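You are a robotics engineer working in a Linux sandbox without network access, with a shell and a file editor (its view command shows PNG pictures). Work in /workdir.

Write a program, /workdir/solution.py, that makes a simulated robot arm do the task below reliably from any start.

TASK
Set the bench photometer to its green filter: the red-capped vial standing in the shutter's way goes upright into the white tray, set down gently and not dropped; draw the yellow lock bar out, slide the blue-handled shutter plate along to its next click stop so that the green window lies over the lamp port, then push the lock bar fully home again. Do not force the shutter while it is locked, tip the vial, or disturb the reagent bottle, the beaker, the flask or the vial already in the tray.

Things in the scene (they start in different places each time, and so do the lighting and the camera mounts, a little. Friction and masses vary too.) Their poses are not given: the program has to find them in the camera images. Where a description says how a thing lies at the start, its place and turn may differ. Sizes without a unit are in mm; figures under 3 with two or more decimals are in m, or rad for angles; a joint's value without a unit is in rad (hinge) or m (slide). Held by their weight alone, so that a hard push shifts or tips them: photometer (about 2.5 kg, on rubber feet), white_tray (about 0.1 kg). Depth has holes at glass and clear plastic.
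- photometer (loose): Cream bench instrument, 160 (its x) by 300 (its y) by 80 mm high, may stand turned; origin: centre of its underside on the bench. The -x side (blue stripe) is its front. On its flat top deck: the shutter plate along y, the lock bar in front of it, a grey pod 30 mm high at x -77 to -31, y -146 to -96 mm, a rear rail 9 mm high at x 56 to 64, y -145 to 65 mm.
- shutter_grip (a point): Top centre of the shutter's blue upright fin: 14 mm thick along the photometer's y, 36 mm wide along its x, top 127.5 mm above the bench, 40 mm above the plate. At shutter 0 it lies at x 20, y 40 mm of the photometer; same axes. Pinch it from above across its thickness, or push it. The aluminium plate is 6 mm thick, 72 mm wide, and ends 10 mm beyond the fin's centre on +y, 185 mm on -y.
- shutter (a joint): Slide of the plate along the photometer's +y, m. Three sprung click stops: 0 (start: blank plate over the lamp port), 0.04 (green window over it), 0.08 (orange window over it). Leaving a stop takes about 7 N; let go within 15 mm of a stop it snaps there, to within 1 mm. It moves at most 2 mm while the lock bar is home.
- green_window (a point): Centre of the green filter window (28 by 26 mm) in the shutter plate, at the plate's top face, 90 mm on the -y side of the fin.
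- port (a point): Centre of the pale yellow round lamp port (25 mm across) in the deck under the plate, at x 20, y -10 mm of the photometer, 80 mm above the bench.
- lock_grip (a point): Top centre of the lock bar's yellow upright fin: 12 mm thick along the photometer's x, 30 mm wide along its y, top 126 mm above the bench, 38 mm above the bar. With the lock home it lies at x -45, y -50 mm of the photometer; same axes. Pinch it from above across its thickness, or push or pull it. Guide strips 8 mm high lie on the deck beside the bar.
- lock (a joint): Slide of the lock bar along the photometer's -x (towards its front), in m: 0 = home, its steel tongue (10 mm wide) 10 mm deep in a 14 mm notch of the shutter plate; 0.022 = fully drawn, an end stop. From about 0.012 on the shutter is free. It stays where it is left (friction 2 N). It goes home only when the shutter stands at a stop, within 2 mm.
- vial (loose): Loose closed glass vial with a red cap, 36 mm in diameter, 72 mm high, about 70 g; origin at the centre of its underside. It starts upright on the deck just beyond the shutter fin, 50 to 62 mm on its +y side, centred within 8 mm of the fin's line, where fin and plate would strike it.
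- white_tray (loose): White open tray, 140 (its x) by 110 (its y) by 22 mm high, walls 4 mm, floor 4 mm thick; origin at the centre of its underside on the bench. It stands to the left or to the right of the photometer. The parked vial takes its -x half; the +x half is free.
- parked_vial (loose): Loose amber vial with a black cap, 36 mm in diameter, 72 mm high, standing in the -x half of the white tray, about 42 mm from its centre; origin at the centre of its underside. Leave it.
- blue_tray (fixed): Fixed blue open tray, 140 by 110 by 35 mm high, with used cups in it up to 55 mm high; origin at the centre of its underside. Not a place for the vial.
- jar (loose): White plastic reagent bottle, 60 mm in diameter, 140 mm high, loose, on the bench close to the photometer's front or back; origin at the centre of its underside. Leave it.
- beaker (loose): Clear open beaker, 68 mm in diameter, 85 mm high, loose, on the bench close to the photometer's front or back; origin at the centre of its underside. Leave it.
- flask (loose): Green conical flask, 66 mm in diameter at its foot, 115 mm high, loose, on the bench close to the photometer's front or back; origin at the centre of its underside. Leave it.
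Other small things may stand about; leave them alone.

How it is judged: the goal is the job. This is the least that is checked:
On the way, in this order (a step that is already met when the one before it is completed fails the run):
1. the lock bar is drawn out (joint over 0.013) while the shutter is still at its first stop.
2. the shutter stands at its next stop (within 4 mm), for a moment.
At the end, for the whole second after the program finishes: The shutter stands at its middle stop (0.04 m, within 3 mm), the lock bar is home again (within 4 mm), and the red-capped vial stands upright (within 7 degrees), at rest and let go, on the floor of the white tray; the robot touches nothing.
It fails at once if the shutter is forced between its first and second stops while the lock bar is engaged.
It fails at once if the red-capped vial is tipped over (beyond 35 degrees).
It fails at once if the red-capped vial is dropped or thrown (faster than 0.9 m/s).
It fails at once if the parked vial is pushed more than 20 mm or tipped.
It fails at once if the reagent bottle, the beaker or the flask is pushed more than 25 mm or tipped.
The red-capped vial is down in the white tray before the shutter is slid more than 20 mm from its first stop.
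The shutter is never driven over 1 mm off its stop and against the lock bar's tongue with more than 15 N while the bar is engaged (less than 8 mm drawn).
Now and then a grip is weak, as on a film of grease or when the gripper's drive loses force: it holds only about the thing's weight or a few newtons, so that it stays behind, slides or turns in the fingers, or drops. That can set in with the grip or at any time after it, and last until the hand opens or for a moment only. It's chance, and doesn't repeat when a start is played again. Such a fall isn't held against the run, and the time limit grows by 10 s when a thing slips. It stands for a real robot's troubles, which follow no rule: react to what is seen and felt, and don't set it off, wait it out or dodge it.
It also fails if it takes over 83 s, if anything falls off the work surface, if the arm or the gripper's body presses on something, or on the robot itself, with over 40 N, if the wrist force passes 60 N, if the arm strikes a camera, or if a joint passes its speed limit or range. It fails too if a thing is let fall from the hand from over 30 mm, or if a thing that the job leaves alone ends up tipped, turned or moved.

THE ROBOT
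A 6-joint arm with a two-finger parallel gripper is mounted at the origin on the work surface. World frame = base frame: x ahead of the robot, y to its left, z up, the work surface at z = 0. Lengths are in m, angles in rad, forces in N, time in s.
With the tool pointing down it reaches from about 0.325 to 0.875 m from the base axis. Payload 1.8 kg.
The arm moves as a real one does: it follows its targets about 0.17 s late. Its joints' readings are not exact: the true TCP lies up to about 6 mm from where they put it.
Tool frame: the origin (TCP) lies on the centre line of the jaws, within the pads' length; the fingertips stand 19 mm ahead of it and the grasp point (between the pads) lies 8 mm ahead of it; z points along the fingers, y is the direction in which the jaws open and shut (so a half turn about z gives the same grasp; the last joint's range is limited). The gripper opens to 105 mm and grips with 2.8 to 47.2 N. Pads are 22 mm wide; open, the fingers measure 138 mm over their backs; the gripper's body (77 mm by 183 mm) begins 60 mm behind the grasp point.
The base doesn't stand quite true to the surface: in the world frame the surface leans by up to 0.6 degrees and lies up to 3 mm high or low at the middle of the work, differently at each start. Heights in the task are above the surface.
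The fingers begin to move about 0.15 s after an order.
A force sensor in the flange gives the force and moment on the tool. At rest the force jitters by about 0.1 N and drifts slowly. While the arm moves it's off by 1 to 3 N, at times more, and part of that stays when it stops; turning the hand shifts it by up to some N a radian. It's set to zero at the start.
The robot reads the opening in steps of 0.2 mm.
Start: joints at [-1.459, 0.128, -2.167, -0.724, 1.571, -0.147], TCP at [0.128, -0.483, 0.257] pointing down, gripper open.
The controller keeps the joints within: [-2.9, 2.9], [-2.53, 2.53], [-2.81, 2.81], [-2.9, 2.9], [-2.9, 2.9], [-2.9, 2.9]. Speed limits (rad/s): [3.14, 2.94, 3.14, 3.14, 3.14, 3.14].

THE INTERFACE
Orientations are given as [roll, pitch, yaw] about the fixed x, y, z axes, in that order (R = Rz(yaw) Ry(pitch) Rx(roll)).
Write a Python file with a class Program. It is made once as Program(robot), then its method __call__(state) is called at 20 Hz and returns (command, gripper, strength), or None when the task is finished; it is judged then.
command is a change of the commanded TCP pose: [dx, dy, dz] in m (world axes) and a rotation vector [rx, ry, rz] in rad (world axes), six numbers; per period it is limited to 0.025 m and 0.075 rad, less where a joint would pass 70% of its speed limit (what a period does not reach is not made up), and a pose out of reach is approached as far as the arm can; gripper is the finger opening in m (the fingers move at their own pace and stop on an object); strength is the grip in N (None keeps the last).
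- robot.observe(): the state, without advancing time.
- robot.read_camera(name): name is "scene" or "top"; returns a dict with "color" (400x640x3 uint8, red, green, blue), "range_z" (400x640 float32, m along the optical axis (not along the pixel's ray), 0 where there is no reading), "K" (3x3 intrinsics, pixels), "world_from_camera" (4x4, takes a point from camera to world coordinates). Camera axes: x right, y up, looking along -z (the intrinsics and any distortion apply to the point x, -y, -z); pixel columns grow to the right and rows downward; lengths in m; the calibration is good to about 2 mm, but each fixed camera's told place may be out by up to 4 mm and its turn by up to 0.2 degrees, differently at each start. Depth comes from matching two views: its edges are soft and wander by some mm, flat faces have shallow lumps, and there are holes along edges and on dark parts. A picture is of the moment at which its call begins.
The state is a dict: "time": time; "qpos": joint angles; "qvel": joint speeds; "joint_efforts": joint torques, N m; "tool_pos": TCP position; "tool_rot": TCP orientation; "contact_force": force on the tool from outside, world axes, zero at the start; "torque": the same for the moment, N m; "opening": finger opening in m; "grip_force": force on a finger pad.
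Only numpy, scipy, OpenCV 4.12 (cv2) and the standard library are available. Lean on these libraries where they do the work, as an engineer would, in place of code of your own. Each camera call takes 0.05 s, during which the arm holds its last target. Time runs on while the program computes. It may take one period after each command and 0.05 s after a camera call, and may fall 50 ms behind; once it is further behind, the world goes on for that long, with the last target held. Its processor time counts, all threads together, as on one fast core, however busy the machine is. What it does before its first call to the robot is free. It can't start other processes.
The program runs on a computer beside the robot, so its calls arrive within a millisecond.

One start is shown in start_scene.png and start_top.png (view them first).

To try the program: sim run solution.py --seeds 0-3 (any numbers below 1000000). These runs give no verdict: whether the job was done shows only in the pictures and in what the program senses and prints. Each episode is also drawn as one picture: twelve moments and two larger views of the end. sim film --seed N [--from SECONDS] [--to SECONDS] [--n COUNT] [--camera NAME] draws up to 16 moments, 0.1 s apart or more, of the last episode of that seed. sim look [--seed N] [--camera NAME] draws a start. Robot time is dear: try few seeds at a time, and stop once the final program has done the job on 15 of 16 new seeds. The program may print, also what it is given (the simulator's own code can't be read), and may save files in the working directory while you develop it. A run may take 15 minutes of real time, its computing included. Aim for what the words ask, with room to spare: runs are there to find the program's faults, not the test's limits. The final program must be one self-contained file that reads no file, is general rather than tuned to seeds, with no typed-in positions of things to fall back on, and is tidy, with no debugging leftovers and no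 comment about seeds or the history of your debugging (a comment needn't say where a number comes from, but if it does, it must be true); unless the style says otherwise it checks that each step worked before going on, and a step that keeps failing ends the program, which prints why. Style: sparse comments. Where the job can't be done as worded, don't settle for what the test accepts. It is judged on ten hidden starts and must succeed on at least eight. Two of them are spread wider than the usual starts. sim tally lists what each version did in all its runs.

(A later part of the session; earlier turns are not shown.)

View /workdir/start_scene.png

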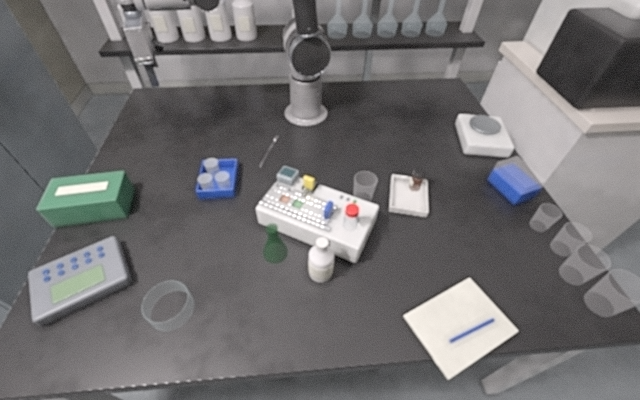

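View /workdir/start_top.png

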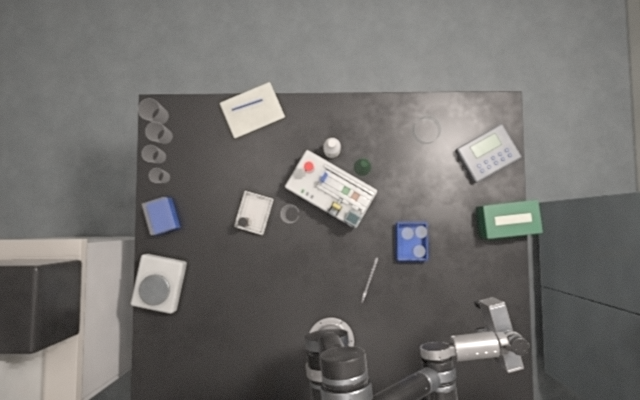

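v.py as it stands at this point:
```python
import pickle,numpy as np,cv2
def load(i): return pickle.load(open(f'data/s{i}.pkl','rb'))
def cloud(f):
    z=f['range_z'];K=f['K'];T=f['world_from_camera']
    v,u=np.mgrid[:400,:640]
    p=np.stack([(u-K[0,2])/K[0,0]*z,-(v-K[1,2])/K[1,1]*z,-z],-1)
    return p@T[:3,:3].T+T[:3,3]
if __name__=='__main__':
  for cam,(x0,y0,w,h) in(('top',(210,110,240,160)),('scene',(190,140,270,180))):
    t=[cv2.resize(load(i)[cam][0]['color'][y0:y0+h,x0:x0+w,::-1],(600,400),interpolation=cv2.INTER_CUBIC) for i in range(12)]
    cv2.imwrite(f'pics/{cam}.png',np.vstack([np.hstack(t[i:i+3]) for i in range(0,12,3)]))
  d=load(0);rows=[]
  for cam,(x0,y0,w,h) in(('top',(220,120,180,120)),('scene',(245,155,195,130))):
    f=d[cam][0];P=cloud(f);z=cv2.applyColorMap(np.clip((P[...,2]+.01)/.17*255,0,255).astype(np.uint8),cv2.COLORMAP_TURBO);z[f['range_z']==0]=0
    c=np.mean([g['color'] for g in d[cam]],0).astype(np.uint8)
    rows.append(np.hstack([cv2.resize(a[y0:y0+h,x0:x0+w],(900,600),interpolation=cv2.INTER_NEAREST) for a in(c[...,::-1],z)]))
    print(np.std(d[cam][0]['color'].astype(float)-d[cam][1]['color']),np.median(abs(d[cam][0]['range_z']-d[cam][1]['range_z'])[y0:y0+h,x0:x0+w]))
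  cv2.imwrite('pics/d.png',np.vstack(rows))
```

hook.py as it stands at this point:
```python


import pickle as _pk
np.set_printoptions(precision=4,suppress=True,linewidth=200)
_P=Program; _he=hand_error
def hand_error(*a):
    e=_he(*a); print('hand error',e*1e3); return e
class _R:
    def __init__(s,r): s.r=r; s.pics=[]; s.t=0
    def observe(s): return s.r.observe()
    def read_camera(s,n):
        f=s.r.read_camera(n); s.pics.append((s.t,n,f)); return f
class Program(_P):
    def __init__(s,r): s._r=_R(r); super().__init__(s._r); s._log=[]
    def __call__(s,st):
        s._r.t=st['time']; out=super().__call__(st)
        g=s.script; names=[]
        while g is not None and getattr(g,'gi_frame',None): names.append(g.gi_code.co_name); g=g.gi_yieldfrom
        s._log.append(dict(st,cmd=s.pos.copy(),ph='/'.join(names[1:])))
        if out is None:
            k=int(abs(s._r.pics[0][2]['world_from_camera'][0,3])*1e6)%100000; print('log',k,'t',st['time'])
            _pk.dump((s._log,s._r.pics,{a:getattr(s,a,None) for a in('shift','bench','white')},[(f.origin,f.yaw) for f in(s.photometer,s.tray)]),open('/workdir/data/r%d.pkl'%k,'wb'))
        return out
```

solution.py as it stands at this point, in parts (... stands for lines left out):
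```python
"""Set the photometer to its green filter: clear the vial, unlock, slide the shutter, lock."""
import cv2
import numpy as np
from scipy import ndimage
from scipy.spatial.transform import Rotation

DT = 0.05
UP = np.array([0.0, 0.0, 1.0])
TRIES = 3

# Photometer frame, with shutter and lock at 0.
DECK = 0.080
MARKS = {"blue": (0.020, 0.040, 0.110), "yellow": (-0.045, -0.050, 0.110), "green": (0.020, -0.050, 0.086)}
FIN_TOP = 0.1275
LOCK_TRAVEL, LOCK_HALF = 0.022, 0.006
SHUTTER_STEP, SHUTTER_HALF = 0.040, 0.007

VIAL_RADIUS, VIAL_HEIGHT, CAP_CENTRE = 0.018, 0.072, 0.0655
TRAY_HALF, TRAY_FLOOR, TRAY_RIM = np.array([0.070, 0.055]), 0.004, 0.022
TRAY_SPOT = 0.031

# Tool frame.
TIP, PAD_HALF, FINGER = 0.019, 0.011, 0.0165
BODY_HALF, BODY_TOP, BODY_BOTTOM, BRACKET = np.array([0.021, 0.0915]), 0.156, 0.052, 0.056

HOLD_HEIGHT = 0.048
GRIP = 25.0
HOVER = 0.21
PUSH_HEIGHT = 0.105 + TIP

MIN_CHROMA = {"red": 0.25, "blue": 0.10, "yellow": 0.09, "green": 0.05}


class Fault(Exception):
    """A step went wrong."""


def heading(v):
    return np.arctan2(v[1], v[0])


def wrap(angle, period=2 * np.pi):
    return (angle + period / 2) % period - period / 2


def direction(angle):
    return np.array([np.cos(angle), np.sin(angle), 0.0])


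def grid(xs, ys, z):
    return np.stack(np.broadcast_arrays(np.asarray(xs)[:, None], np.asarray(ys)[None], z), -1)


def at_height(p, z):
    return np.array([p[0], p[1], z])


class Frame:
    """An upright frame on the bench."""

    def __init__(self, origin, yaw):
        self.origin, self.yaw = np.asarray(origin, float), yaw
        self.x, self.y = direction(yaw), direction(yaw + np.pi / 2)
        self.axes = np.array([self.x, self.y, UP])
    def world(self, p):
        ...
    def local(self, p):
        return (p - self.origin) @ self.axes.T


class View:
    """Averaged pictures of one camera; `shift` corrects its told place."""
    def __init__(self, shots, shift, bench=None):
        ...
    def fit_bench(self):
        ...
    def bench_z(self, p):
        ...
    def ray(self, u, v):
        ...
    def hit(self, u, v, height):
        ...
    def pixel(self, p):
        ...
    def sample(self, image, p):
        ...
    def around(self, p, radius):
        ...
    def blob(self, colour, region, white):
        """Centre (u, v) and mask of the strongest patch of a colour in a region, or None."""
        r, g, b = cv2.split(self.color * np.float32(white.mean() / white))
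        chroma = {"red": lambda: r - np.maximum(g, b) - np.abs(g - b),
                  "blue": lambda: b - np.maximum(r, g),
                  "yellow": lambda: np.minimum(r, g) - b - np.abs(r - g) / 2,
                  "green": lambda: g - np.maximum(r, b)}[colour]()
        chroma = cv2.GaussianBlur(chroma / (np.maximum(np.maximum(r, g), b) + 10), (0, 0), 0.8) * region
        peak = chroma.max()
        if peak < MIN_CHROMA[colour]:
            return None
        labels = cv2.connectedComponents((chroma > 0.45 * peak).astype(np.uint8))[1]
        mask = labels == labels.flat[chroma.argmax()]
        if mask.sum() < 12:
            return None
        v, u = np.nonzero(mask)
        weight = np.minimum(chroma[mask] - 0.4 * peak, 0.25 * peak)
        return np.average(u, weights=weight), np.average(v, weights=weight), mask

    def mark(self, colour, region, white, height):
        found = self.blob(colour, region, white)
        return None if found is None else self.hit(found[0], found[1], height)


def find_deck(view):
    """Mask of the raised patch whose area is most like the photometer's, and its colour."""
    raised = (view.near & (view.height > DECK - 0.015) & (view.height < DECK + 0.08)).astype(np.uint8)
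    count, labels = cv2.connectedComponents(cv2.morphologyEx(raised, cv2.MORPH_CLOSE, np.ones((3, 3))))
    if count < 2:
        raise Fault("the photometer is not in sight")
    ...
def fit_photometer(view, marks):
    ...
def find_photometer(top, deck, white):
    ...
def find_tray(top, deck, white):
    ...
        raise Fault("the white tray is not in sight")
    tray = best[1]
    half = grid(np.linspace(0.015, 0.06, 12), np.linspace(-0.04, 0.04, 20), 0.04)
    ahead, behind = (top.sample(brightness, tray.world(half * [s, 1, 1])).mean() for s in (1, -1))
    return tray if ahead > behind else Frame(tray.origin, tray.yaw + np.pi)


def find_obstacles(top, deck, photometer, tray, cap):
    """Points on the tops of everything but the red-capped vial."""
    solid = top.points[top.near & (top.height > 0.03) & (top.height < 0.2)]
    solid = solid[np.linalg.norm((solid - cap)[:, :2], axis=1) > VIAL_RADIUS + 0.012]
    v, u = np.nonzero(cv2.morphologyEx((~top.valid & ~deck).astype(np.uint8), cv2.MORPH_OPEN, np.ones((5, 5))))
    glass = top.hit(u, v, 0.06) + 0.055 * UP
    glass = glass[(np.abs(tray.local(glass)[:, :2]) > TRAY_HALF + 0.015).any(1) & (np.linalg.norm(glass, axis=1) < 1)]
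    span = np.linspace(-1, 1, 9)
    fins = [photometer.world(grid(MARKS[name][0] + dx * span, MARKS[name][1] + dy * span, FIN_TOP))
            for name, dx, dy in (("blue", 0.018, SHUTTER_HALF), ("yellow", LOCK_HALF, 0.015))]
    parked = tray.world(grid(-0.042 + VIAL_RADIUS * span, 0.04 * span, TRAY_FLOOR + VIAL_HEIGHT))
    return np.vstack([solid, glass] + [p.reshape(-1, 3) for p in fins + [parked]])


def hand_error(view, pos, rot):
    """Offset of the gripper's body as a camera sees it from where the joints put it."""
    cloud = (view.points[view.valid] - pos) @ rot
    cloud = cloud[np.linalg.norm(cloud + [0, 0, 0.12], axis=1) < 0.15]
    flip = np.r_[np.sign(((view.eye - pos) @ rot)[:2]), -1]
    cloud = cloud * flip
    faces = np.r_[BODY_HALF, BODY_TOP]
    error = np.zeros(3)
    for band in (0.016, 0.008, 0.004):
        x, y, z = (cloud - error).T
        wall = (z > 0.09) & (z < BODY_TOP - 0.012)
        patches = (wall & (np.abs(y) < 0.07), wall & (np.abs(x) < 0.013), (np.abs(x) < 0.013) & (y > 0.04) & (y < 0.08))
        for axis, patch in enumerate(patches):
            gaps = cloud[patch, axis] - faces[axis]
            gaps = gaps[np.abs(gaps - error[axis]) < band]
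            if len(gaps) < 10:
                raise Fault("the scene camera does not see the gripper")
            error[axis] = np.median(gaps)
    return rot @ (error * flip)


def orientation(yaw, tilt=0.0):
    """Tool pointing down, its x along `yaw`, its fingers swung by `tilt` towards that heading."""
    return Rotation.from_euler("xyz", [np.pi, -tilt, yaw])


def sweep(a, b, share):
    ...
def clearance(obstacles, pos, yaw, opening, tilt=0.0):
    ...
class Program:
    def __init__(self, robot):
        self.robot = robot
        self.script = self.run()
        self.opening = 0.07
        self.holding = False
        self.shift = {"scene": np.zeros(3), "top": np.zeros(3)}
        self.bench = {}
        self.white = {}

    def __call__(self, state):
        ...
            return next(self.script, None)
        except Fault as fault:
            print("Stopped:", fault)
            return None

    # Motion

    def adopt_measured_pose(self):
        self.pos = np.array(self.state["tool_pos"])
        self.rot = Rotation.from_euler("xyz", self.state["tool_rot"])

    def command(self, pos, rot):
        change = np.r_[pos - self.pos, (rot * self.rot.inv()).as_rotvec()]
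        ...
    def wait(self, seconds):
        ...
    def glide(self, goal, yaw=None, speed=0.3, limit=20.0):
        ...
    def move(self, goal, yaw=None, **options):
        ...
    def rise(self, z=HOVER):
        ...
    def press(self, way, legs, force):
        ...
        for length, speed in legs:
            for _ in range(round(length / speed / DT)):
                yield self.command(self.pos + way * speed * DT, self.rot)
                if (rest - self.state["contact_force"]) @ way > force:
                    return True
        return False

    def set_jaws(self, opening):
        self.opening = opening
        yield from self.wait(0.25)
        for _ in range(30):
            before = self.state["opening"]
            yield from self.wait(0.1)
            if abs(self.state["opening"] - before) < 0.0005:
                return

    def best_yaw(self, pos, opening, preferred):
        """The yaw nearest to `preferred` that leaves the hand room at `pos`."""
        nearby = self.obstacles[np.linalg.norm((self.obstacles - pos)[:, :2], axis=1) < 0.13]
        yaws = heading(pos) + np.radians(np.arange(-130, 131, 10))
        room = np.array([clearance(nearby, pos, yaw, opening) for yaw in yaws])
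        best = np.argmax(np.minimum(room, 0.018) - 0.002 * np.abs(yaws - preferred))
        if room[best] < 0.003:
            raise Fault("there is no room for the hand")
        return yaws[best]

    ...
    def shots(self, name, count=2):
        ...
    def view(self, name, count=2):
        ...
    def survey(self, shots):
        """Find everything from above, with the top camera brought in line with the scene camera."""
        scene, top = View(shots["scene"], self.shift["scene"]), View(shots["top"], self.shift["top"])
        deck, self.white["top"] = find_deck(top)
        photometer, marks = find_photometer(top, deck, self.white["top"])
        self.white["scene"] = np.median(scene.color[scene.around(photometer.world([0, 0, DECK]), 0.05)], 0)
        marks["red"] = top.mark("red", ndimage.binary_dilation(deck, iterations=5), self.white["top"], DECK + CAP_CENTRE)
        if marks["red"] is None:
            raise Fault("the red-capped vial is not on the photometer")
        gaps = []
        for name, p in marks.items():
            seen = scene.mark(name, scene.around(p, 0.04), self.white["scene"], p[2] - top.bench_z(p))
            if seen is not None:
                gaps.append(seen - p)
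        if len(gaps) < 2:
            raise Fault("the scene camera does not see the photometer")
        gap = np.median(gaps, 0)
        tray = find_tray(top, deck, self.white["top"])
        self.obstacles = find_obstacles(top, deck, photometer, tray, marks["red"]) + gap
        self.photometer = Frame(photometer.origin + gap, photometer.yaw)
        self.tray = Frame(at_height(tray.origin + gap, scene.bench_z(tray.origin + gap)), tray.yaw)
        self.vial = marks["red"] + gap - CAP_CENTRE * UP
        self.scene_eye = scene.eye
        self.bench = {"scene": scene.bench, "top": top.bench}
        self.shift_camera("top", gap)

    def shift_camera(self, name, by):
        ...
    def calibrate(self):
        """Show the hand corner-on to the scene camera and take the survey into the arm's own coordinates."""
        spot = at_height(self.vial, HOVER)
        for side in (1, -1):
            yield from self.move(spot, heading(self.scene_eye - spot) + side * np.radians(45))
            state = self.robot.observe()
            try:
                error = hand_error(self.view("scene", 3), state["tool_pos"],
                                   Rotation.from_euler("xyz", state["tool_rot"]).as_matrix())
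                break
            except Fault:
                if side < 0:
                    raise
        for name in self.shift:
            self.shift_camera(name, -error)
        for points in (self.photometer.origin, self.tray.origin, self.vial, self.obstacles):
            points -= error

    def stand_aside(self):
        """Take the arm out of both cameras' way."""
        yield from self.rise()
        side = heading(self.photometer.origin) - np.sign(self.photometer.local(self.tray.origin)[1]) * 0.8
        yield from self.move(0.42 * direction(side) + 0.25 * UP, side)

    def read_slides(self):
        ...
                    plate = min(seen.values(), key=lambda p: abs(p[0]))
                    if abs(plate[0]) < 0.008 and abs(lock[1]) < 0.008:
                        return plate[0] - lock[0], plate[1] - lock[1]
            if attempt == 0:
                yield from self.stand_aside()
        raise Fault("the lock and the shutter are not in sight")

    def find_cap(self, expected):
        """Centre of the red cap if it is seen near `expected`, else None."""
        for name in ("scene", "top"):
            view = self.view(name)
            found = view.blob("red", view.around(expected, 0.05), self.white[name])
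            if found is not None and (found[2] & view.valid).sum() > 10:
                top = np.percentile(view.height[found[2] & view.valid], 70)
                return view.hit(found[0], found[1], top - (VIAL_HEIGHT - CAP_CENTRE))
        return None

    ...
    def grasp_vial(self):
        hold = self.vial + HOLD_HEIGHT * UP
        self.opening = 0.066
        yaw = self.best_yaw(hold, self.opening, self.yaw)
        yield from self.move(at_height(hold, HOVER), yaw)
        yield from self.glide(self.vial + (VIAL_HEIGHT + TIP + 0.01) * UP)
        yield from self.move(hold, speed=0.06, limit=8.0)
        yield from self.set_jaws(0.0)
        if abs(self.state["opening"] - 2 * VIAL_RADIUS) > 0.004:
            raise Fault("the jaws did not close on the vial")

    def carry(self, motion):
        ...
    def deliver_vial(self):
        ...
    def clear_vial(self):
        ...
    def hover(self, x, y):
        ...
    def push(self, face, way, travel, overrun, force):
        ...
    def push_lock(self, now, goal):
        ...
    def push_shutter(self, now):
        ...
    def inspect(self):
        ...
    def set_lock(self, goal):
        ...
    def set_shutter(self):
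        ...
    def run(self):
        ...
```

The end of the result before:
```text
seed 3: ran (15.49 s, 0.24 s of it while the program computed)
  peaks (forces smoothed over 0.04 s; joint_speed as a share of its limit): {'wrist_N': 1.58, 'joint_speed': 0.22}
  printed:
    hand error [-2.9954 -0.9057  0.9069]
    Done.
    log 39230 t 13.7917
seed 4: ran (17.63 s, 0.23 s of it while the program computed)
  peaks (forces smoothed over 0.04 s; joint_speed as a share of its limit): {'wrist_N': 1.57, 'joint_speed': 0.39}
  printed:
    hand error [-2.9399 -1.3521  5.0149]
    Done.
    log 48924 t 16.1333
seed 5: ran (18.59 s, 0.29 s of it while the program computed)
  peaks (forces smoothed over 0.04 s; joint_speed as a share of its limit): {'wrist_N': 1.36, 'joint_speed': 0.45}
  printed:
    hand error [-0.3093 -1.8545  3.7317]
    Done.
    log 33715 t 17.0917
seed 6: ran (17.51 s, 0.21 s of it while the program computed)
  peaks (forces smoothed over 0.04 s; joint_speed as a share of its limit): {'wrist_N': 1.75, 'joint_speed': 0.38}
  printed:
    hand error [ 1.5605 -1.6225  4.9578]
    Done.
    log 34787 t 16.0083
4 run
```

```bash
cd /workdir; cat > a3.py <<'E'
from v import *
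import solution as S
from scipy.spatial.transform import Rotation as Rot
from scipy.optimize import least_squares
rows=[];L=[]
for k in (39230,48924,33715,34787):
    log,pics,a,fr=pickle.load(open(f'data/r{k}.pkl','rb'));L+=log[::3];row=[]
    for n in('top','scene'):
        sh=[f for t,m,f in pics[-8:-4] if m==n];v=S.View(sh,a['shift'][n],a['bench'][n])
        b=v.blob('red',np.ones((400,640)),a['white'][n]);u,w=int(b[0]),int(b[1]);print(k,n,u,w,b[2].sum(),np.percentile(v.height[b[2]&v.valid],[30,70]))
        z=cv2.applyColorMap(np.clip((v.height+.01)/.17*255,0,255).astype(np.uint8),cv2.COLORMAP_TURBO);z[~v.valid]=0
        row+=[cv2.resize(x[w-40:w+40,u-40:u+40],(400,400),interpolation=cv2.INTER_NEAREST) for x in(v.color.astype(np.uint8)[...,::-1],z)]
    rows.append(np.hstack(row))
cv2.imwrite('pics/d.png',np.vstack(rows))
q=np.array([l['qpos'] for l in L]);p=np.array([l['tool_pos'] for l in L]);z=Rot.from_euler('xyz',[l['tool_rot'] for l in L]).as_matrix()[:,:,2]
def res(x):
    d1,a2,a3,d4,d5,d6=x;A=q[:,1];B=A-q[:,2];C=B+q[:,3]
    r=a2*np.sin(A)+a3*np.sin(B)+d5*np.sin(C);h=d1+a2*np.cos(A)+a3*np.cos(B)+d5*np.cos(C)
    c,s=np.cos(q[:,0]),np.sin(q[:,0])
    return (np.c_[r*c-d4*s,r*s+d4*c,h]+d6*z-p).ravel()
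o=least_squares(res,[.2,.4,.4,.07,.15,.25]);print(o.x,np.abs(o.fun).max());print(L[-1]['qpos'],L[-1]['tool_rot'])
E
python3 a3.py
```

View /workdir/pics/d.png

```text
39230 top 350 195 83 [0.1504883  0.15785048]
39230 scene 294 177 149 [0.15411626 0.15922698]
48924 top 232 207 85 [0.00332879 0.02075689]
48924 scene 430 199 102 [0.00734508 0.02666466]
33715 top 274 159 86 [0.00864052 0.02234237]
33715 scene 393 249 118 [0.01654143 0.0315706 ]
34787 top 279 187 108 [0.02866658 0.06766209]
34787 scene 372 211 165 [0.06181545 0.0721834 ]
[0.27699 0.39367 0.32117 0.0731  0.20375 0.19718] 7.385070333043586e-11
[-1.30919801  0.21725074 -2.7688733  -1.76063619  2.06170154 -0.91140275] [-3.13648791 -0.59194084 -0.31203644]
```

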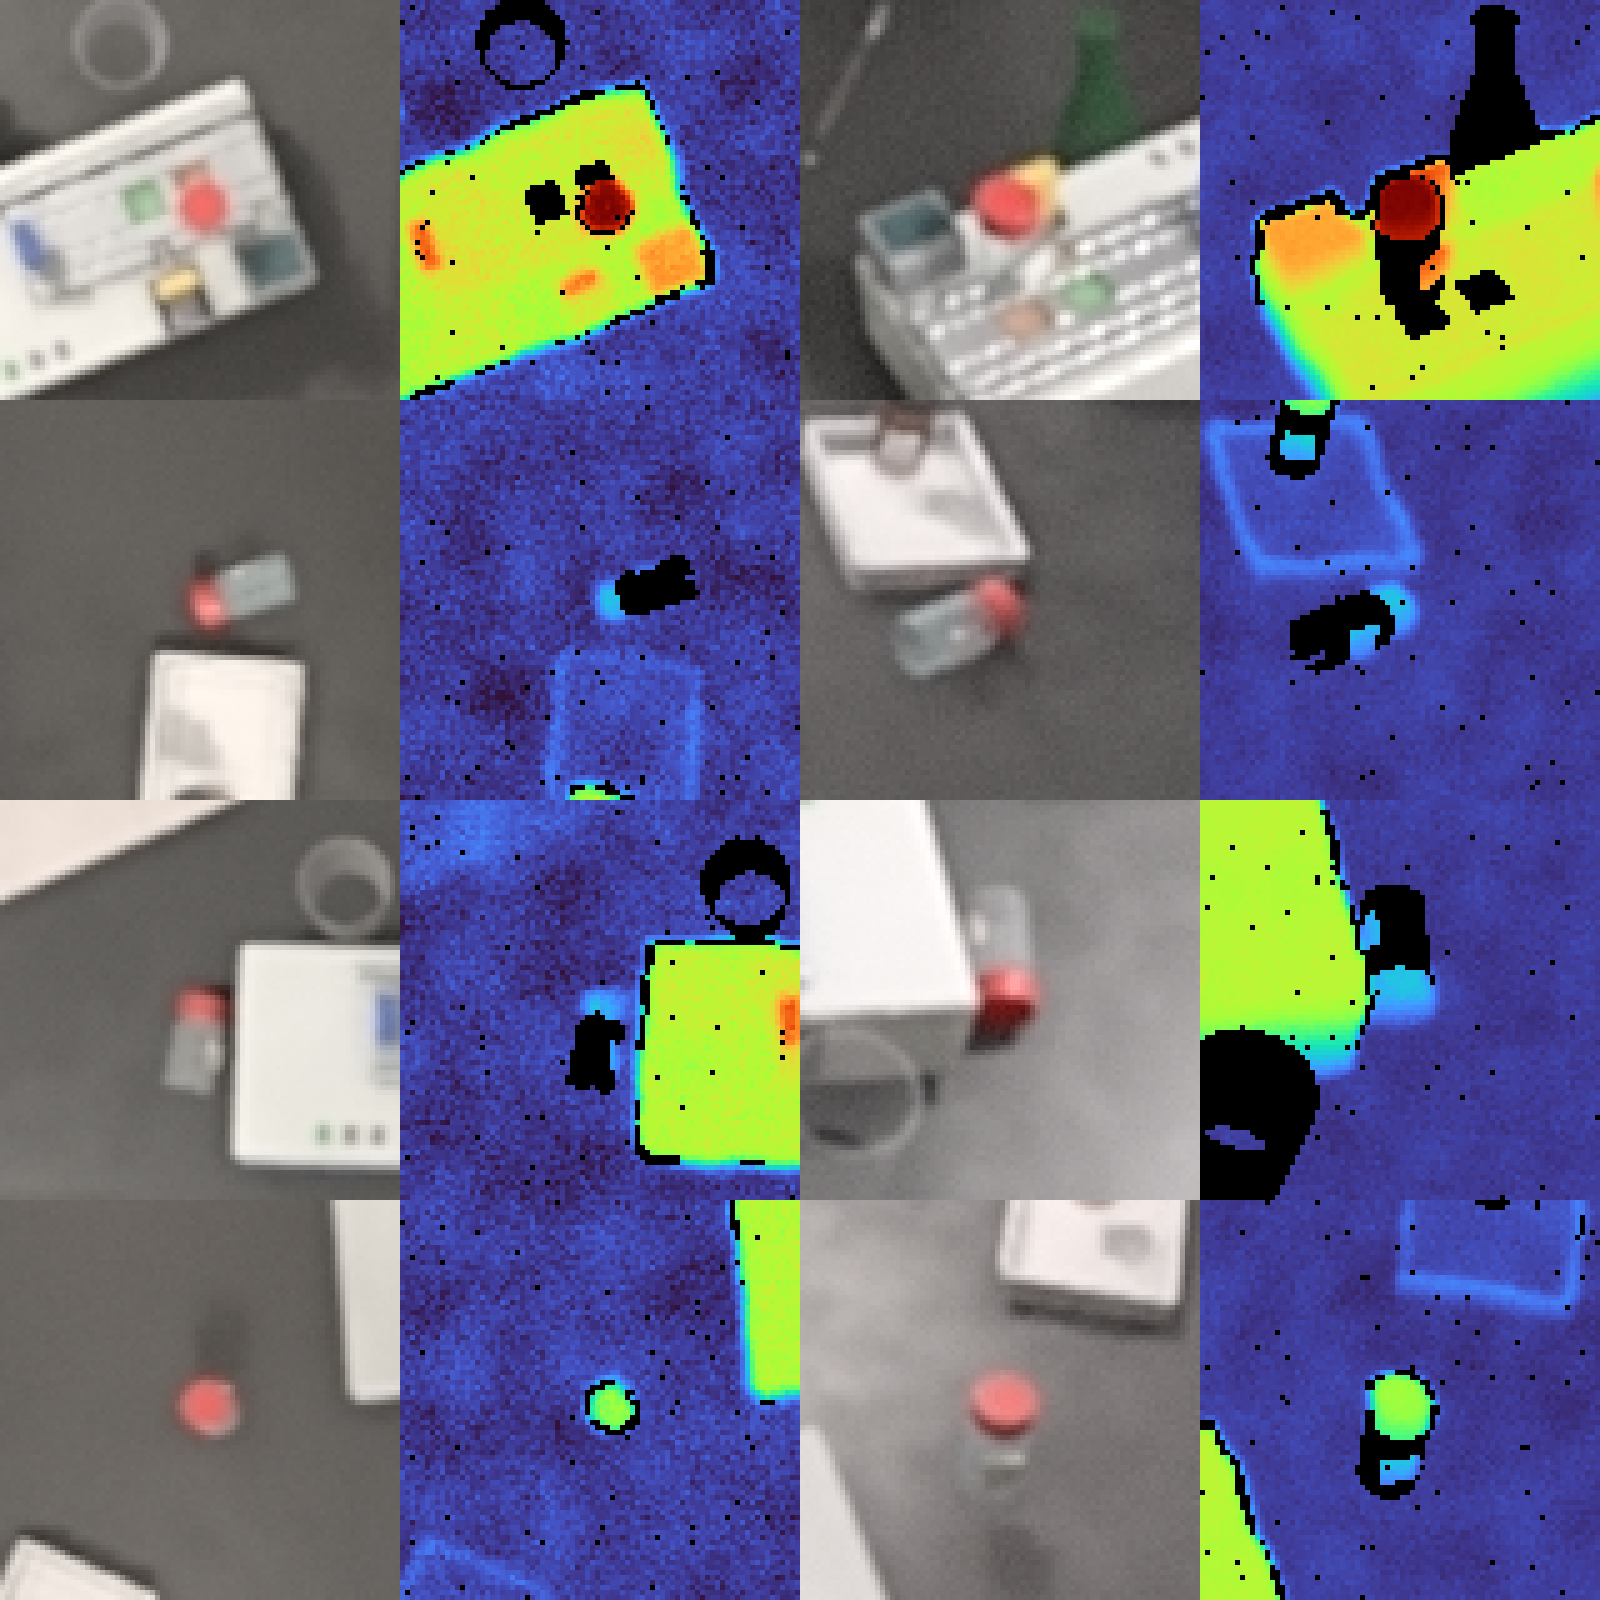

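```bash
cd /workdir; python3 - <<'E'
s=open('solution.py').read()
def cut(a,b,new):
    global s
    i=s.index(a); j=s.index(b,i) if b else len(s)
    s=s[:i]+new+s[j:]
cut('import cv2','import numpy','from collections import namedtuple\nfrom itertools import product\n\nimport cv2\n')
cut('# Photometer frame','MIN_CHROMA','''# Photometer frame, with shutter and lock at 0.
DECK, DECK_HALF, FIN_TOP = 0.080, np.array([0.080, 0.150]), 0.1275
MARKS = {"blue": (0.020, 0.040, 0.110), "yellow": (-0.045, -0.050, 0.110), "green": (0.020, -0.050, 0.086)}
PHOTOMETER_BOXES = ((-0.080, 0.080, -0.150, 0.150, DECK), (-0.016, 0.064, -0.145, 0.050, 0.088),
                    (-0.077, -0.031, -0.146, -0.096, 0.110), (0.002, 0.038, 0.033, 0.047, FIN_TOP),
                    (-0.051, -0.039, -0.065, -0.035, FIN_TOP))
LOCK_TRAVEL, LOCK_HALF = 0.022, 0.006
SHUTTER_STEP, SHUTTER_HALF = 0.040, 0.007

VIAL_RADIUS, VIAL_HEIGHT, CAP_CENTRE = 0.018, 0.072, 0.0655

# Tray frame; the last box is wherever the parked vial may stand.
TRAY_HALF, TRAY_FLOOR, TRAY_RIM, TRAY_SPOT = np.array([0.070, 0.055]), 0.004, 0.022, 0.031
TRAY_BOXES = ((-0.070, 0.070, -0.055, -0.051, TRAY_RIM), (-0.070, 0.070, 0.051, 0.055, TRAY_RIM),
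              (-0.070, -0.066, -0.055, 0.055, TRAY_RIM), (0.066, 0.070, -0.055, 0.055, TRAY_RIM),
              (-0.060, -0.024, -0.040, 0.040, TRAY_FLOOR + VIAL_HEIGHT))

# Tool frame and arm links.
TIP, GRASP_POINT, PAD_HALF, FINGER = 0.019, 0.008, 0.011, 0.0165
BODY_HALF, BODY_TOP, BODY_BOTTOM, BRACKET = np.array([0.021, 0.0915]), 0.156, 0.052, 0.056
SHOULDER, UPPER_ARM, FOREARM, SIDE_OFFSET, WRIST_LINK, HAND_LENGTH = 0.277, 0.3937, 0.3212, 0.0731, 0.2038, 0.1972
JOINT_RANGE = np.array([2.8, 2.45, 2.74, 2.8, 2.8, 2.75])

GRIP = 25.0
RELEASE = 0.056
HOVER = 0.21
PUSH_HEIGHT = 0.105 + TIP

''')
cut('class Fault','def heading','''# `tilt` swings the fingers from straight down towards the heading `yaw` of the tool's x.
Pose = namedtuple("Pose", "pos yaw tilt", defaults=[0.0])
Vial = namedtuple("Vial", "base axis")
# `along`: height of the grasp point on the vial; `final_tilt`: the tilt at which the vial is upright.
Grasp = namedtuple("Grasp", "pose opening along final_tilt")


class Fault(Exception):
    """A step went wrong."""


class WeakGrip(Fault):
    """The vial is between the fingers but not held firmly."""


''')
cut('def at_height','class Frame','''def box_tops(boxes):
    return np.vstack([grid(np.arange(x0, x1 + 1e-6, 0.002), np.arange(y0, y1 + 1e-6, 0.002), z).reshape(-1, 3)
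                      for x0, x1, y0, y1, z in boxes])


def at_height(p, z):
    return np.array([p[0], p[1], z])


''')
s=s.replace('''        return (p - self.origin) @ self.axes.T
''','''        return (p - self.origin) @ self.axes.T

    def covers(self, p, half):
        return (np.abs(self.local(p)[..., :2]) < half).all(-1)
''')
s=s.replace('''        return None if found is None else self.hit(found[0], found[1], height)
''','''        return None if found is None else self.hit(found[0], found[1], height)

    def cap(self, region, white):
        """Pixel (u, v) of the red cap and the height of its top, or None."""
        found = self.blob("red", region, white)
        if found is None or (found[2] & self.valid).sum() < 10:
            return None
        return found[0], found[1], np.percentile(self.height[found[2] & self.valid], 80)
''')
cut('def find_obstacles','def hand_error','''def find_obstacles(top, deck, photometer, tray):
    """Points on the tops of everything but the red-capped vial; all glass counts as tall as the flask."""
    solid = top.points[top.near & (top.height > 0.03) & (top.height < 0.2)]
    labels = ndimage.label(~top.valid & ~ndimage.binary_dilation(deck, iterations=2))[0]
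    v, u = np.nonzero((labels > 0) & (np.bincount(labels.ravel())[labels] > 30))
    seen = np.vstack([solid, top.hit(u, v, 0.06) + 0.055 * UP])
    seen = seen[~photometer.covers(seen, DECK_HALF + 0.01) & ~tray.covers(seen, TRAY_HALF + 0.015)]
    return np.vstack([seen, photometer.world(box_tops(PHOTOMETER_BOXES)), tray.world(box_tops(TRAY_BOXES))])


def lying_axis(top, old_holes, cap):
    """Direction from a lying vial's foot to its cap: its glass leaves a new hole in the depth."""
    v, u = np.nonzero(~top.valid & ~old_holes & top.around(cap, 0.08))
    glass = top.hit(u, v, cap[2] - top.bench_z(cap))
    bodies = [Frame(cap + 0.036 * direction(a), a).covers(glass, [0.032, VIAL_RADIUS + 0.003])
              for a in np.radians(np.arange(0, 360, 5))]
    body = max(bodies, key=np.sum)
    if body.sum() < 35:
        raise Fault("cannot tell how the fallen vial lies")
    return direction(heading(cap - glass[body].mean(0)))


''')
cut('def orientation','class Program','''def orientation(yaw, tilt):
    return Rotation.from_euler("xyz", [np.pi, -tilt, yaw])


def between(a, b, share):
    """A pose on the way from a to b, going round the base."""
    ends = np.array([[np.hypot(*p.pos[:2]), heading(p.pos), p.pos[2], p.yaw, p.tilt] for p in (a, b)])
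    radius, angle, z, yaw, tilt = [1 - share, share] @ ends
    return Pose(radius * direction(angle) + z * UP, yaw, tilt)


def arm_posture(pose):
    """Joint angles for a pose (elbow straight if out of reach) and the two ends of the wrist link."""
    x, _, z = orientation(pose.yaw, pose.tilt).as_matrix().T
    wrist = pose.pos - HAND_LENGTH * z
    q1 = heading(wrist) - np.arcsin(min(SIDE_OFFSET / np.hypot(*wrist[:2]), 1.0))
    out = direction(q1)
    pitch = np.arctan2(-z[2], z @ out)
    link = np.sin(pitch) * out + np.cos(pitch) * UP
    knuckle = wrist - WRIST_LINK * link
    r, h = knuckle @ out, knuckle[2] - SHOULDER
    bend = np.arccos(np.clip((r * r + h * h - UPPER_ARM ** 2 - FOREARM ** 2) / (2 * UPPER_ARM * FOREARM), -1, 1))
    q2 = np.arctan2(r, h) - np.arctan2(FOREARM * np.sin(bend), UPPER_ARM + FOREARM * np.cos(bend))
    q5 = np.arccos(-z @ direction(q1 + np.pi / 2))
    q6 = np.arctan2(np.cross(link, x) @ z, link @ x)
    return np.array([q1, q2, -bend, pitch - q2 - bend, q5, q6]), wrist, knuckle


def reachable(pose):
    q = arm_posture(pose)[0]
    return (np.abs(q) < JOINT_RANGE).all() and q[2] < -0.15 and np.sin(q[4]) > 0.4


def hand_hull(pose, opening):
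    """Points on the fingers and, with some padding, on the gripper's body and the wrist."""
    across = opening / 2 + np.linspace(0, FINGER, 4)
    fingers = [grid(np.linspace(-PAD_HALF, PAD_HALF, 5), np.r_[across, -across], z) for z in (TIP, 0, -0.02, -0.04)]
    levels = np.linspace(0.008 - BODY_BOTTOM, -BODY_TOP, 8)
    body = [grid(np.linspace(-1, 1, 5) * (BODY_HALF[0] + 0.003), np.linspace(-1, 1, 15) * BODY_HALF[1], z) for z in levels]
    bracket = [grid(np.linspace(-BRACKET - 0.003, 0, 5), [-0.015, 0, 0.015], z) for z in levels[:3]]
    hand = np.vstack([part.reshape(-1, 3) for part in fingers + body + bracket])
    _, wrist, knuckle = arm_posture(pose)
    underside = grid([-0.05, 0, 0.05], [-0.05, 0, 0.05], -0.06).reshape(-1, 3)
    link = (np.linspace(wrist, knuckle, 6)[:, None] + underside).reshape(-1, 3)
    return np.vstack([orientation(pose.yaw, pose.tilt).apply(hand) + pose.pos, link])


class HeightMap:
    """World heights of the obstacles over the bench, grown sideways by a range of margins."""

    CELL, CORNER, SHAPE = 0.003, np.array([-0.1, -0.9]), (370, 600)

    def __init__(self, points, bench):
        heights = (np.moveaxis(np.indices(self.SHAPE), 0, -1) * self.CELL + self.CORNER) @ bench[:2] + bench[2]
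        np.maximum.at(heights, self.index(points), points[:, 2])
        self.grown = [cv2.dilate(np.float32(heights), cv2.getStructuringElement(cv2.MORPH_ELLIPSE, (2 * n + 1,) * 2))
                      for n in range(1, 7)]

    def index(self, p):
        return tuple(np.clip(np.round((p[..., :2] - self.CORNER) / self.CELL).astype(int), 0, np.array(self.SHAPE) - 1).T)

    def under(self, p, wide=False):
        return self.grown[-1 if wide else 0][self.index(p)]

    def room(self, pose, opening):
        """The largest margin that the hand keeps at a pose; 0 if none, or if out of reach."""
        if not (reachable(pose) and reachable(pose._replace(pos=at_height(pose.pos, HOVER)))):
            return 0.0
        hull = hand_hull(pose, opening)
        cells = self.index(hull)
        return self.CELL * sum((hull[:, 2] > heights[cells] + 0.002).all() for heights in self.grown)


def pinch_pose(point, yaw, tilt):
    return Pose(point - orientation(yaw, tilt).apply([0, 0, GRASP_POINT]), yaw, tilt)


def yaws_at(point):
    return heading(point) + np.radians(np.arange(-130, 131, 10))


def grasp_options(vial, yaw_now):
    """(Grasp, penalty) pairs. A lying vial is taken aslant from its cap end, so that a quarter turn stands it up."""
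    for along, opening in product((0.040, 0.052), (0.066, 0.052)):
        point = vial.base + along * vial.axis
        penalty = 0.5 * (along - 0.040) + 0.5 * (0.066 - opening)
        if vial.axis[2] > 0.5:
            for yaw in yaws_at(point):
                yield Grasp(pinch_pose(point, yaw, 0.0), opening, along, 0.0), penalty + 0.002 * abs(yaw - yaw_now)
        else:
            for side, slant in product((1, -1), np.radians([20, 30, 45, 60])):
                yaw = heading(point) + wrap(heading(side * vial.axis) - heading(point))
                pose = pinch_pose(point + 0.003 * UP, yaw, -side * slant)
                yield Grasp(pose, opening, along, side * (np.pi / 2 - slant)), penalty + 0.002 * abs(slant - np.pi / 4)


''')
s=s.replace("        self.holding = False\n","").replace("self.opening = 0.07\n","self.opening = 0.066\n")
cut('    def adopt_measured_pose','    def set_jaws','''    def command(self, pose):
        turn = orientation(pose.yaw, pose.tilt) * self.rotation.inv()
        change = np.r_[pose.pos - self.pose.pos, turn.as_rotvec()]
        self.pose, self.rotation = pose, turn * self.rotation
        return change, self.opening, GRIP

    def shifted(self, by):
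        return self.pose._replace(pos=self.pose.pos + by)

    def wait(self, seconds):
        for _ in range(round(seconds / DT)):
            yield self.command(self.pose)

    def glide(self, goal, speed=0.3, limit=20.0):
        """Smooth move with `speed` at its peak; backs off if the force changes by `limit`."""
        start = self.pose
        distance = np.linalg.norm(goal.pos - start.pos)
        joints = np.unwrap([arm_posture(between(start, goal, share))[0] for share in np.linspace(0, 1, 9)], axis=0)
        turn = max(np.hypot(goal.yaw - start.yaw, goal.tilt - start.tilt), 6 * np.abs(np.diff(joints, axis=0)).max())
        duration = max(1.5 * distance / speed, np.sqrt(6 * distance), 1.25 * turn, 0.2)
        rest = np.array(self.state["contact_force"])
        for t in np.linspace(0, 1, int(duration / DT) + 2)[1:]:
            yield self.command(between(start, goal, t * t * (3 - 2 * t)))
            if np.linalg.norm(self.state["contact_force"] - rest) > limit:
                back = self.state["tool_pos"] - 0.004 * (goal.pos - start.pos) / max(distance, 1e-6) - self.pose.pos
                for _ in range(3):
                    yield self.command(self.shifted(back / 3))
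                yield from self.wait(0.3)
                raise Fault("the hand ran into something")

    def move(self, goal, **options):
        """Glide, settle and check the arrival."""
        yield from self.glide(goal, **options)
        for _ in range(3):
            yield from self.wait(0.3)
            if np.linalg.norm(self.state["tool_pos"] - goal.pos) < 0.005:
                return
        raise Fault("the arm does not reach its target")

    def rise(self, z=HOVER, speed=0.2):
        if self.pose.pos[2] < z:
            yield from self.glide(self.shifted((z - self.pose.pos[2]) * UP), speed, limit=30.0)

    def travel(self, goal, speed=0.3):
        """Move across the bench, with the fingers pointing down on the way."""
        if self.pose.tilt:
            yield from self.glide(self.pose._replace(tilt=0.0))
        if goal.tilt:
            yield from self.glide(goal._replace(tilt=0.0), speed)
        yield from self.move(goal, speed=speed)

    def press(self, way, legs):
        """Advance along `way` by legs of (length, speed, force) until that force resists; tell whether it did."""
        rest = np.array(self.state["contact_force"])
        for length, speed, force in legs:
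            for _ in range(round(length / speed / DT)):
                yield self.command(self.shifted(way * speed * DT))
                if (rest - self.state["contact_force"]) @ way > force:
                    yield self.command(self.shifted(way * ((self.state["tool_pos"] - self.pose.pos) @ way)))
                    return True
        return False

''')
cut('    def best_yaw','    # Seeing','')
s=s.replace('find_obstacles(top, deck, photometer, tray, marks["red"]) + gap','find_obstacles(top, deck, photometer, tray) + gap\n        self.old_holes = ~top.valid')
s=s.replace('self.vial = marks["red"] + gap - CAP_CENTRE * UP','self.vial = Vial(marks["red"] + gap - CAP_CENTRE * UP, UP)')
s=s.replace('spot = at_height(self.vial, HOVER)','spot = at_height(self.vial.base, HOVER)')
s=s.replace('self.move(spot, heading(self.scene_eye - spot) + side * np.radians(45))','self.move(Pose(spot, heading(self.scene_eye - spot) + side * np.radians(45)))')
s=s.replace('''self.tray.origin, self.vial, self.obstacles):
            points -= error
''','''self.tray.origin, self.vial.base, self.obstacles):
            points -= error
        self.map = HeightMap(self.obstacles, self.bench["scene"])
''')
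s=s.replace('self.move(0.42 * direction(side) + 0.25 * UP, side)','self.travel(Pose(0.45 * direction(side) + 0.25 * UP, side), speed=0.4)')
cut('    def find_cap',None,'''    def in_tray(self, cap):
        """Whether a cap there is on a vial that stands on the tray's floor."""
        level = self.tray.local(cap)[2] - TRAY_FLOOR - CAP_CENTRE
        return abs(level) < 0.012 and self.tray.covers(cap, TRAY_HALF - VIAL_RADIUS + 0.002)

    def see_vial_in_tray(self):
        view = self.view("scene")
        cap = view.cap(view.around(self.tray.origin + CAP_CENTRE * UP, 0.09), self.white["scene"])
        return cap is not None and self.in_tray(view.hit(cap[0], cap[1], cap[2] - VIAL_HEIGHT + CAP_CENTRE))

    def look_for_vial(self):
        top, scene = self.view("top"), self.view("scene")
        seen = top.cap(ndimage.binary_dilation(top.near, iterations=3), self.white["top"])
        if seen is None:
            raise Fault("the red-capped vial is not in sight")
        u, v, height = seen
        closer = scene.cap(scene.around(top.hit(u, v, height), 0.04), self.white["scene"])
        height = height if closer is None else closer[2]
        cap = top.hit(u, v, height)
        floor = 0.0
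        if height > DECK + 0.01 and self.photometer.covers(cap, DECK_HALF + 0.03):
            floor = DECK
        elif self.tray.covers(cap, TRAY_HALF):
            floor = TRAY_FLOOR
        if height - floor > 0.058:
            floor = floor if height - floor < VIAL_HEIGHT + 0.004 else height - VIAL_HEIGHT
            return Vial(top.hit(u, v, floor + CAP_CENTRE) - CAP_CENTRE * UP, UP)
        cap = top.hit(u, v, floor + VIAL_RADIUS)
        axis = lying_axis(top, self.old_holes, cap)
        ledge = np.clip(self.map.under(cap - 0.03 * axis) + VIAL_RADIUS - cap[2], 0, 0.01)
        return Vial(cap - CAP_CENTRE * axis + ledge * UP, axis)

    def find_vial(self):
        """Look from a clear view until the vial is seen at rest."""
        yield from self.stand_aside()
        vial = self.look_for_vial()
        for _ in range(10):
            yield from self.wait(0.3)
            before, vial = vial, self.look_for_vial()
            if np.linalg.norm(vial.base - before.base + CAP_CENTRE * (vial.axis - before.axis)) < 0.003:
                return vial
        raise Fault("the vial does not come to rest")

    def cap_in_hand(self):
        """Height of the cap over the TCP if the scene camera sees it there, else None."""
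        pos = self.robot.observe()["tool_pos"]
        view = self.view("scene", 1)
        found = view.blob("red", view.around(pos, 0.06), self.white["scene"])
        if found is None:
            return None
        ray = view.ray(found[0], found[1])
        return view.eye[2] + ray[2] * ((pos - view.eye)[:2] @ ray[:2]) / (ray[:2] @ ray[:2]) - pos[2]

    # The vial

    def plan_place(self, grasp):
        """The roomiest pose that stands the held vial in the tray's free half, or None."""
        options = []
        for y in (0.0, -0.015, 0.015):
            point = self.tray.world([TRAY_SPOT, y, TRAY_FLOOR + grasp.along])
            for yaw in yaws_at(point):
                pose = pinch_pose(point, yaw, grasp.final_tilt)
                room = self.map.room(pose, RELEASE)
                if room > 0.005:
                    options.append((room - 0.3 * abs(y) - 0.001 * abs(yaw - grasp.pose.yaw), pose))
        return max(options, key=lambda option: option[0])[1] if options else None

    def plan_transfer(self):
        options = [(self.map.room(grasp.pose, grasp.opening), penalty, grasp)
                   for grasp, penalty in grasp_options(self.vial, self.pose.yaw)]
        hopeless = set()
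        for room, _, grasp in sorted(options, key=lambda option: option[1] - option[0]):
            hold = (grasp.along, grasp.final_tilt)
            if room > 0 and hold not in hopeless:
                place = self.plan_place(grasp)
                if place is not None:
                    return grasp, place
                hopeless.add(hold)
        raise Fault("there is no room to take the vial and stand it in the tray")

    def holding(self):
        return self.opening == 0 and self.state["opening"] > 2 * VIAL_RADIUS - 0.006

    def carry(self, motion, least_grip=0.0):
        """Run a motion, feeling that the vial stays between the fingers."""
        for command in motion:
            yield command
            if not self.holding():
                raise Fault("the vial slipped from the fingers")
            if self.state["grip_force"] < least_grip:
                raise WeakGrip("the grip on the vial went weak")

    def grasp_vial(self, grasp):
        self.opening = grasp.opening
        yield from self.travel(grasp.pose._replace(pos=at_height(grasp.pose.pos, max(HOVER, grasp.pose.pos[2] + 0.07))))
        yield from self.glide(grasp.pose._replace(pos=grasp.pose.pos + 0.055 * UP))
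        yield from self.move(grasp.pose, speed=0.06, limit=8.0)
        yield from self.set_jaws(0.0)
        if abs(self.state["opening"] - 2 * VIAL_RADIUS) > 0.004:
            yield from self.set_jaws(grasp.opening)
            raise Fault("the jaws did not close on the vial")

    def lift_vial(self, z):
        """Lift a little, see that the vial came along, then lift to `z`."""
        before = self.cap_in_hand()
        yield from self.carry(self.move(self.shifted(0.025 * UP), speed=0.08), GRIP / 2)
        after = self.cap_in_hand()
        if before is not None and after is not None and before - after > 0.008:
            raise WeakGrip("the vial slides in the fingers")
        yield from self.carry(self.rise(z, speed=0.12), GRIP / 2)
        yield from self.carry(self.wait(0.15), GRIP / 2)

    def set_down(self, pose):
        """Lower by feel, for the vial may hang lower than it was gripped, and let go."""
        if self.pose.pos[2] > pose.pos[2] + 0.045:
            yield from self.carry(self.move(pose._replace(pos=pose.pos + 0.045 * UP), speed=0.15))
        else:
            yield from self.carry(self.wait(0.3))
        height = self.pose.pos[2] - pose.pos[2]
        yield from self.carry(self.press(-UP, [(height - 0.006, 0.025, 5.0), (0.015, 0.008, 2.5)]))
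        yield from self.set_jaws(RELEASE)
        yield from self.rise()

    def transfer_vial(self, grasp, place):
        way = np.array([between(grasp.pose, place, share).pos for share in np.linspace(0, 1, 80)])
        highest = max(self.map.under(way + 0.02 * direction(a), wide=True).max() for a in np.arange(4) * np.pi / 2)
        z = max(highest + 0.09, grasp.pose.pos[2] + 0.055, place.pos[2] + 0.055, HOVER if grasp.final_tilt else 0)
        yield from self.grasp_vial(grasp)
        try:
            yield from self.lift_vial(z)
        except WeakGrip:
            yield from self.set_down(grasp.pose)
            raise
        yield from self.carry(self.travel(place._replace(pos=at_height(place.pos, z)), speed=0.25))
        yield from self.set_down(place)

    def clear_vial(self):
        for _ in range(TRIES + 1):
            plan = self.plan_transfer()
            try:
                yield from self.transfer_vial(*plan)
                yield from self.wait(0.2)
                if self.see_vial_in_tray():
                    return
            except Fault as fault:
                if self.holding():
                    raise
                print("Looking for the vial again:", fault)
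            self.vial = yield from self.find_vial()
            if self.vial.axis[2] > 0.5 and self.in_tray(self.vial.base + CAP_CENTRE * UP):
                return
        raise Fault("the vial cannot be brought into the tray")

    # The slides, pushed with the shut fingers

    def push(self, face, way, travel, overrun, force):
        """Come down behind a handle and push it; `face` is where the TCP is at first touch.

        Gives how far past `travel` the hand was stopped, or None if nothing stopped it.
        """
        gap, slow = 0.008, 0.005 if overrun else 0.0
        start = Pose(face - gap * way, heading(face) + wrap(self.photometer.yaw - heading(face), np.pi))
        self.opening = 0.0
        yield from self.travel(start._replace(pos=start.pos + (HOVER - PUSH_HEIGHT) * UP))
        yield from self.glide(start._replace(pos=start.pos + (FIN_TOP + TIP + 0.012 - PUSH_HEIGHT) * UP))
        yield from self.move(start, speed=0.06, limit=8.0)
        stopped = yield from self.press(way, [(gap + travel - slow, 0.016, force), (slow + overrun, 0.005, force)])
        yield from self.wait(0.1)
        beyond = (self.state["tool_pos"] - face) @ way - travel
        yield from self.glide(self.shifted(-0.007 * way), limit=30.0)
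        yield from self.wait(0.15)
        return beyond if stopped else None

    def attempt(self, push):
        """Make a push, then withdraw and look: gives its result and the (lock, shutter) travels."""
        try:
            result = yield from push
        except Fault as fault:
            print("Push broken off:", fault)
            result = None
        yield from self.rise(self.photometer.origin[2] + HOVER)
        yield from self.wait(0.25)
        lock, shutter = yield from self.read_slides()
        return result, np.clip(lock, 0, LOCK_TRAVEL), shutter

    def set_lock(self, goal):
        """Push the lock bar against its end stop at `goal`; gives the shutter's travel."""
        x, y, _ = MARKS["yellow"]
        sign = -1 if goal else 1
        way, lock = sign * self.photometer.x, LOCK_TRAVEL - goal
        for _ in range(TRIES):
            face = self.photometer.world([x - lock - sign * (LOCK_HALF + PAD_HALF), y, PUSH_HEIGHT])
            beyond, lock, shutter = yield from self.attempt(self.push(face, way, abs(goal - lock), 0.009, 6.0))
            if beyond is not None and beyond > (-0.007 if goal else -0.003) and abs(lock - goal) < 0.006:
                # The end stop places the photometer better than the cameras do.
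                self.photometer.origin += beyond * way
                return shutter
        raise Fault("the lock bar does not " + ("come out" if goal else "go home"))

    def set_shutter(self, shutter):
        """Push the shutter to just short of the green stop, which draws it in."""
        x, y, _ = MARKS["blue"]
        for _ in range(TRIES):
            sign = np.sign(SHUTTER_STEP - shutter)
            face = self.photometer.world([x, y + shutter - sign * (SHUTTER_HALF + FINGER), PUSH_HEIGHT])
            push = self.push(face, sign * self.photometer.y, abs(SHUTTER_STEP - shutter) - 0.003, 0.0, 14.0)
            _, lock, shutter = yield from self.attempt(push)
            if abs(shutter - SHUTTER_STEP) < 0.007:
                return
            if lock < LOCK_TRAVEL - 0.006:
                yield from self.set_lock(LOCK_TRAVEL)
        raise Fault("the shutter does not go to the green stop")

    def run(self):
        self.rotation = Rotation.from_euler("xyz", self.state["tool_rot"])
        self.pose = Pose(np.array(self.state["tool_pos"]), self.state["tool_rot"][2])
        for tries_left in reversed(range(TRIES)):
            try:
                self.survey({name: self.shots(name, 3) for name in self.shift})
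                break
            except Fault:
                if not tries_left:
                    raise
        yield from self.calibrate()
        yield from self.clear_vial()
        yield from self.set_lock(LOCK_TRAVEL)
        yield from self.set_shutter(0.0)
        shutter = yield from self.set_lock(0.0)
        if abs(shutter - SHUTTER_STEP) > 0.007:
            raise Fault("the shutter has left the green stop")
        print("Done: vial in the tray, green filter set, lock home.")
''')
open('solution.py','w').write(s)

h=open('hook.py').read().replace("s.pos.copy()","s.pose.pos.copy()")
h+='''    def attempt(s,p):
        r=yield from super().attempt(p); print('push',[None if a is None else round(float(a)*1e3,1) for a in r]); return r
    def cap_in_hand(s):
        r=super().cap_in_hand(); print('cap_in_hand',r and round(r*1e3,1)); return r
    def in_tray(s,c):
        print('in tray',s.tray.local(c)*1e3); return super().in_tray(c)
    def look_for_vial(s):
        r=super().look_for_vial(); print('vial',r,s.state['time']); return r
    def plan_transfer(s):
        g,p=super().plan_transfer(); print('plan',np.degrees([g.pose.yaw,g.pose.tilt,p.yaw,p.tilt]).round(),g.opening,g.along,s.map.room(g.pose,g.opening),s.map.room(p,RELEASE)); return g,p
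'''
open('hook.py','w').write(h)
E
cat > t2.py <<'E'
from v import *
import solution as S,time
np.set_printoptions(precision=3,suppress=True,linewidth=200)
def plan(p):
    t0=time.process_time()
    try:
        g,q=p.plan_transfer();print('   ',np.degrees([g.pose.yaw,g.pose.tilt,q.yaw,q.tilt]).round(),g.opening,g.along,p.map.room(g.pose,g.opening),p.map.room(q,.056),p.tray.local(q.pos),round(time.process_time()-t0,2))
    except S.Fault as f: print(f)
for i in range(12):
    p=S.Program(None);p.survey(load(i));p.map=S.HeightMap(p.obstacles,p.bench['scene']);p.pose=S.Pose(None,.8);plan(p)
for k in (39230,48924,33715,34787):
    log,pics,a,fr=pickle.load(open(f'data/r{k}.pkl','rb'))
    p=S.Program(None);p.survey({n:[f for t,m,f in pics[:6] if m==n] for n in('top','scene')});p.map=S.HeightMap(p.obstacles,p.bench['scene']);p.pose=S.Pose(None,.8)
    p.shots=lambda n,c=2:[f for t,m,f in pics[-8:-4] if m==n]
    p.vial=p.look_for_vial();print(p.vial);plan(p)
    l=log[-1];print(l['qpos'],S.arm_posture(S.Pose(l['tool_pos'],l['tool_rot'][2],-l['tool_rot'][1]))[0])
E
python3 t2.py
```

```text
    [44.  0. 42.  0.] 0.066 0.04 0.018000000000000002 0.018000000000000002 [ 0.031 -0.     0.052] 0.25
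    [ 90.   0. 133.   0.] 0.066 0.04 0.018000000000000002 0.018000000000000002 [ 0.031 -0.     0.052] 0.27
    [69.  0. 32.  0.] 0.066 0.04 0.018000000000000002 0.018000000000000002 [0.031 0.    0.052] 0.25
    [46.  0. 34.  0.] 0.066 0.04 0.018000000000000002 0.018000000000000002 [0.031 0.    0.052] 0.24
    [44.  0. 31.  0.] 0.066 0.04 0.018000000000000002 0.018000000000000002 [0.031 0.    0.052] 0.26
    [71.  0. 34.  0.] 0.066 0.04 0.018000000000000002 0.018000000000000002 [0.031 0.    0.052] 0.25
    [53.  0. 14.  0.] 0.066 0.04 0.018000000000000002 0.018000000000000002 [0.031 0.    0.052] 0.27
    [54.  0. 23.  0.] 0.066 0.04 0.018000000000000002 0.018000000000000002 [ 0.031 -0.     0.052] 0.3
    [12.  0. 10.  0.] 0.066 0.04 0.018000000000000002 0.018000000000000002 [0.031 0.    0.052] 0.29
    [52.  0. 10.  0.] 0.066 0.04 0.018000000000000002 0.018000000000000002 [ 0.031 -0.     0.052] 0.26
    [50.  0. 39.  0.] 0.066 0.04 0.018000000000000002 0.018000000000000002 [ 0.031 -0.     0.052] 0.27
    [50.  0. 40.  0.] 0.066 0.04 0.018000000000000002 0.018000000000000002 [ 0.031 -0.     0.052] 0.29
Vial(base=array([ 0.524, -0.049,  0.083]), axis=array([0., 0., 1.]))
    [25.  0. 24.  0.] 0.066 0.04 0.018000000000000002 0.018000000000000002 [0.031 0.    0.052] 0.3
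[ 0.69  -0.055 -2.392 -0.766  1.571 -0.174] [ 0.69  -0.056 -2.392 -0.766  1.571 -0.174]
Vial(base=array([0.531, 0.327, 0.023]), axis=array([-0.363,  0.932,  0.   ]))
    [-69.  20. -19. -70.] 0.052 0.04 0.009000000000000001 0.018000000000000002 [ 0.038 -0.002  0.047] 0.21
[-1.132  0.217 -2.769 -1.761  2.063 -0.911] [-1.13   0.225 -2.772 -1.779  2.059 -0.907]
Vial(base=array([0.622, 0.219, 0.018]), axis=array([ 0.979, -0.203,  0.   ]))
there is no room to take the vial and stand it in the tray
[-1.169  0.217 -2.769 -1.761  2.062 -0.911] [-1.167  0.223 -2.771 -1.774  2.059 -0.908]
Vial(base=array([0.588, 0.179, 0.003]), axis=array([0., 0., 1.]))
    [47.  0. 14.  0.] 0.066 0.04 0.018000000000000002 0.018000000000000002 [0.031 0.    0.052] 0.29
[-1.309  0.217 -2.769 -1.761  2.062 -0.911] [-1.308  0.224 -2.772 -1.776  2.058 -0.908]
```

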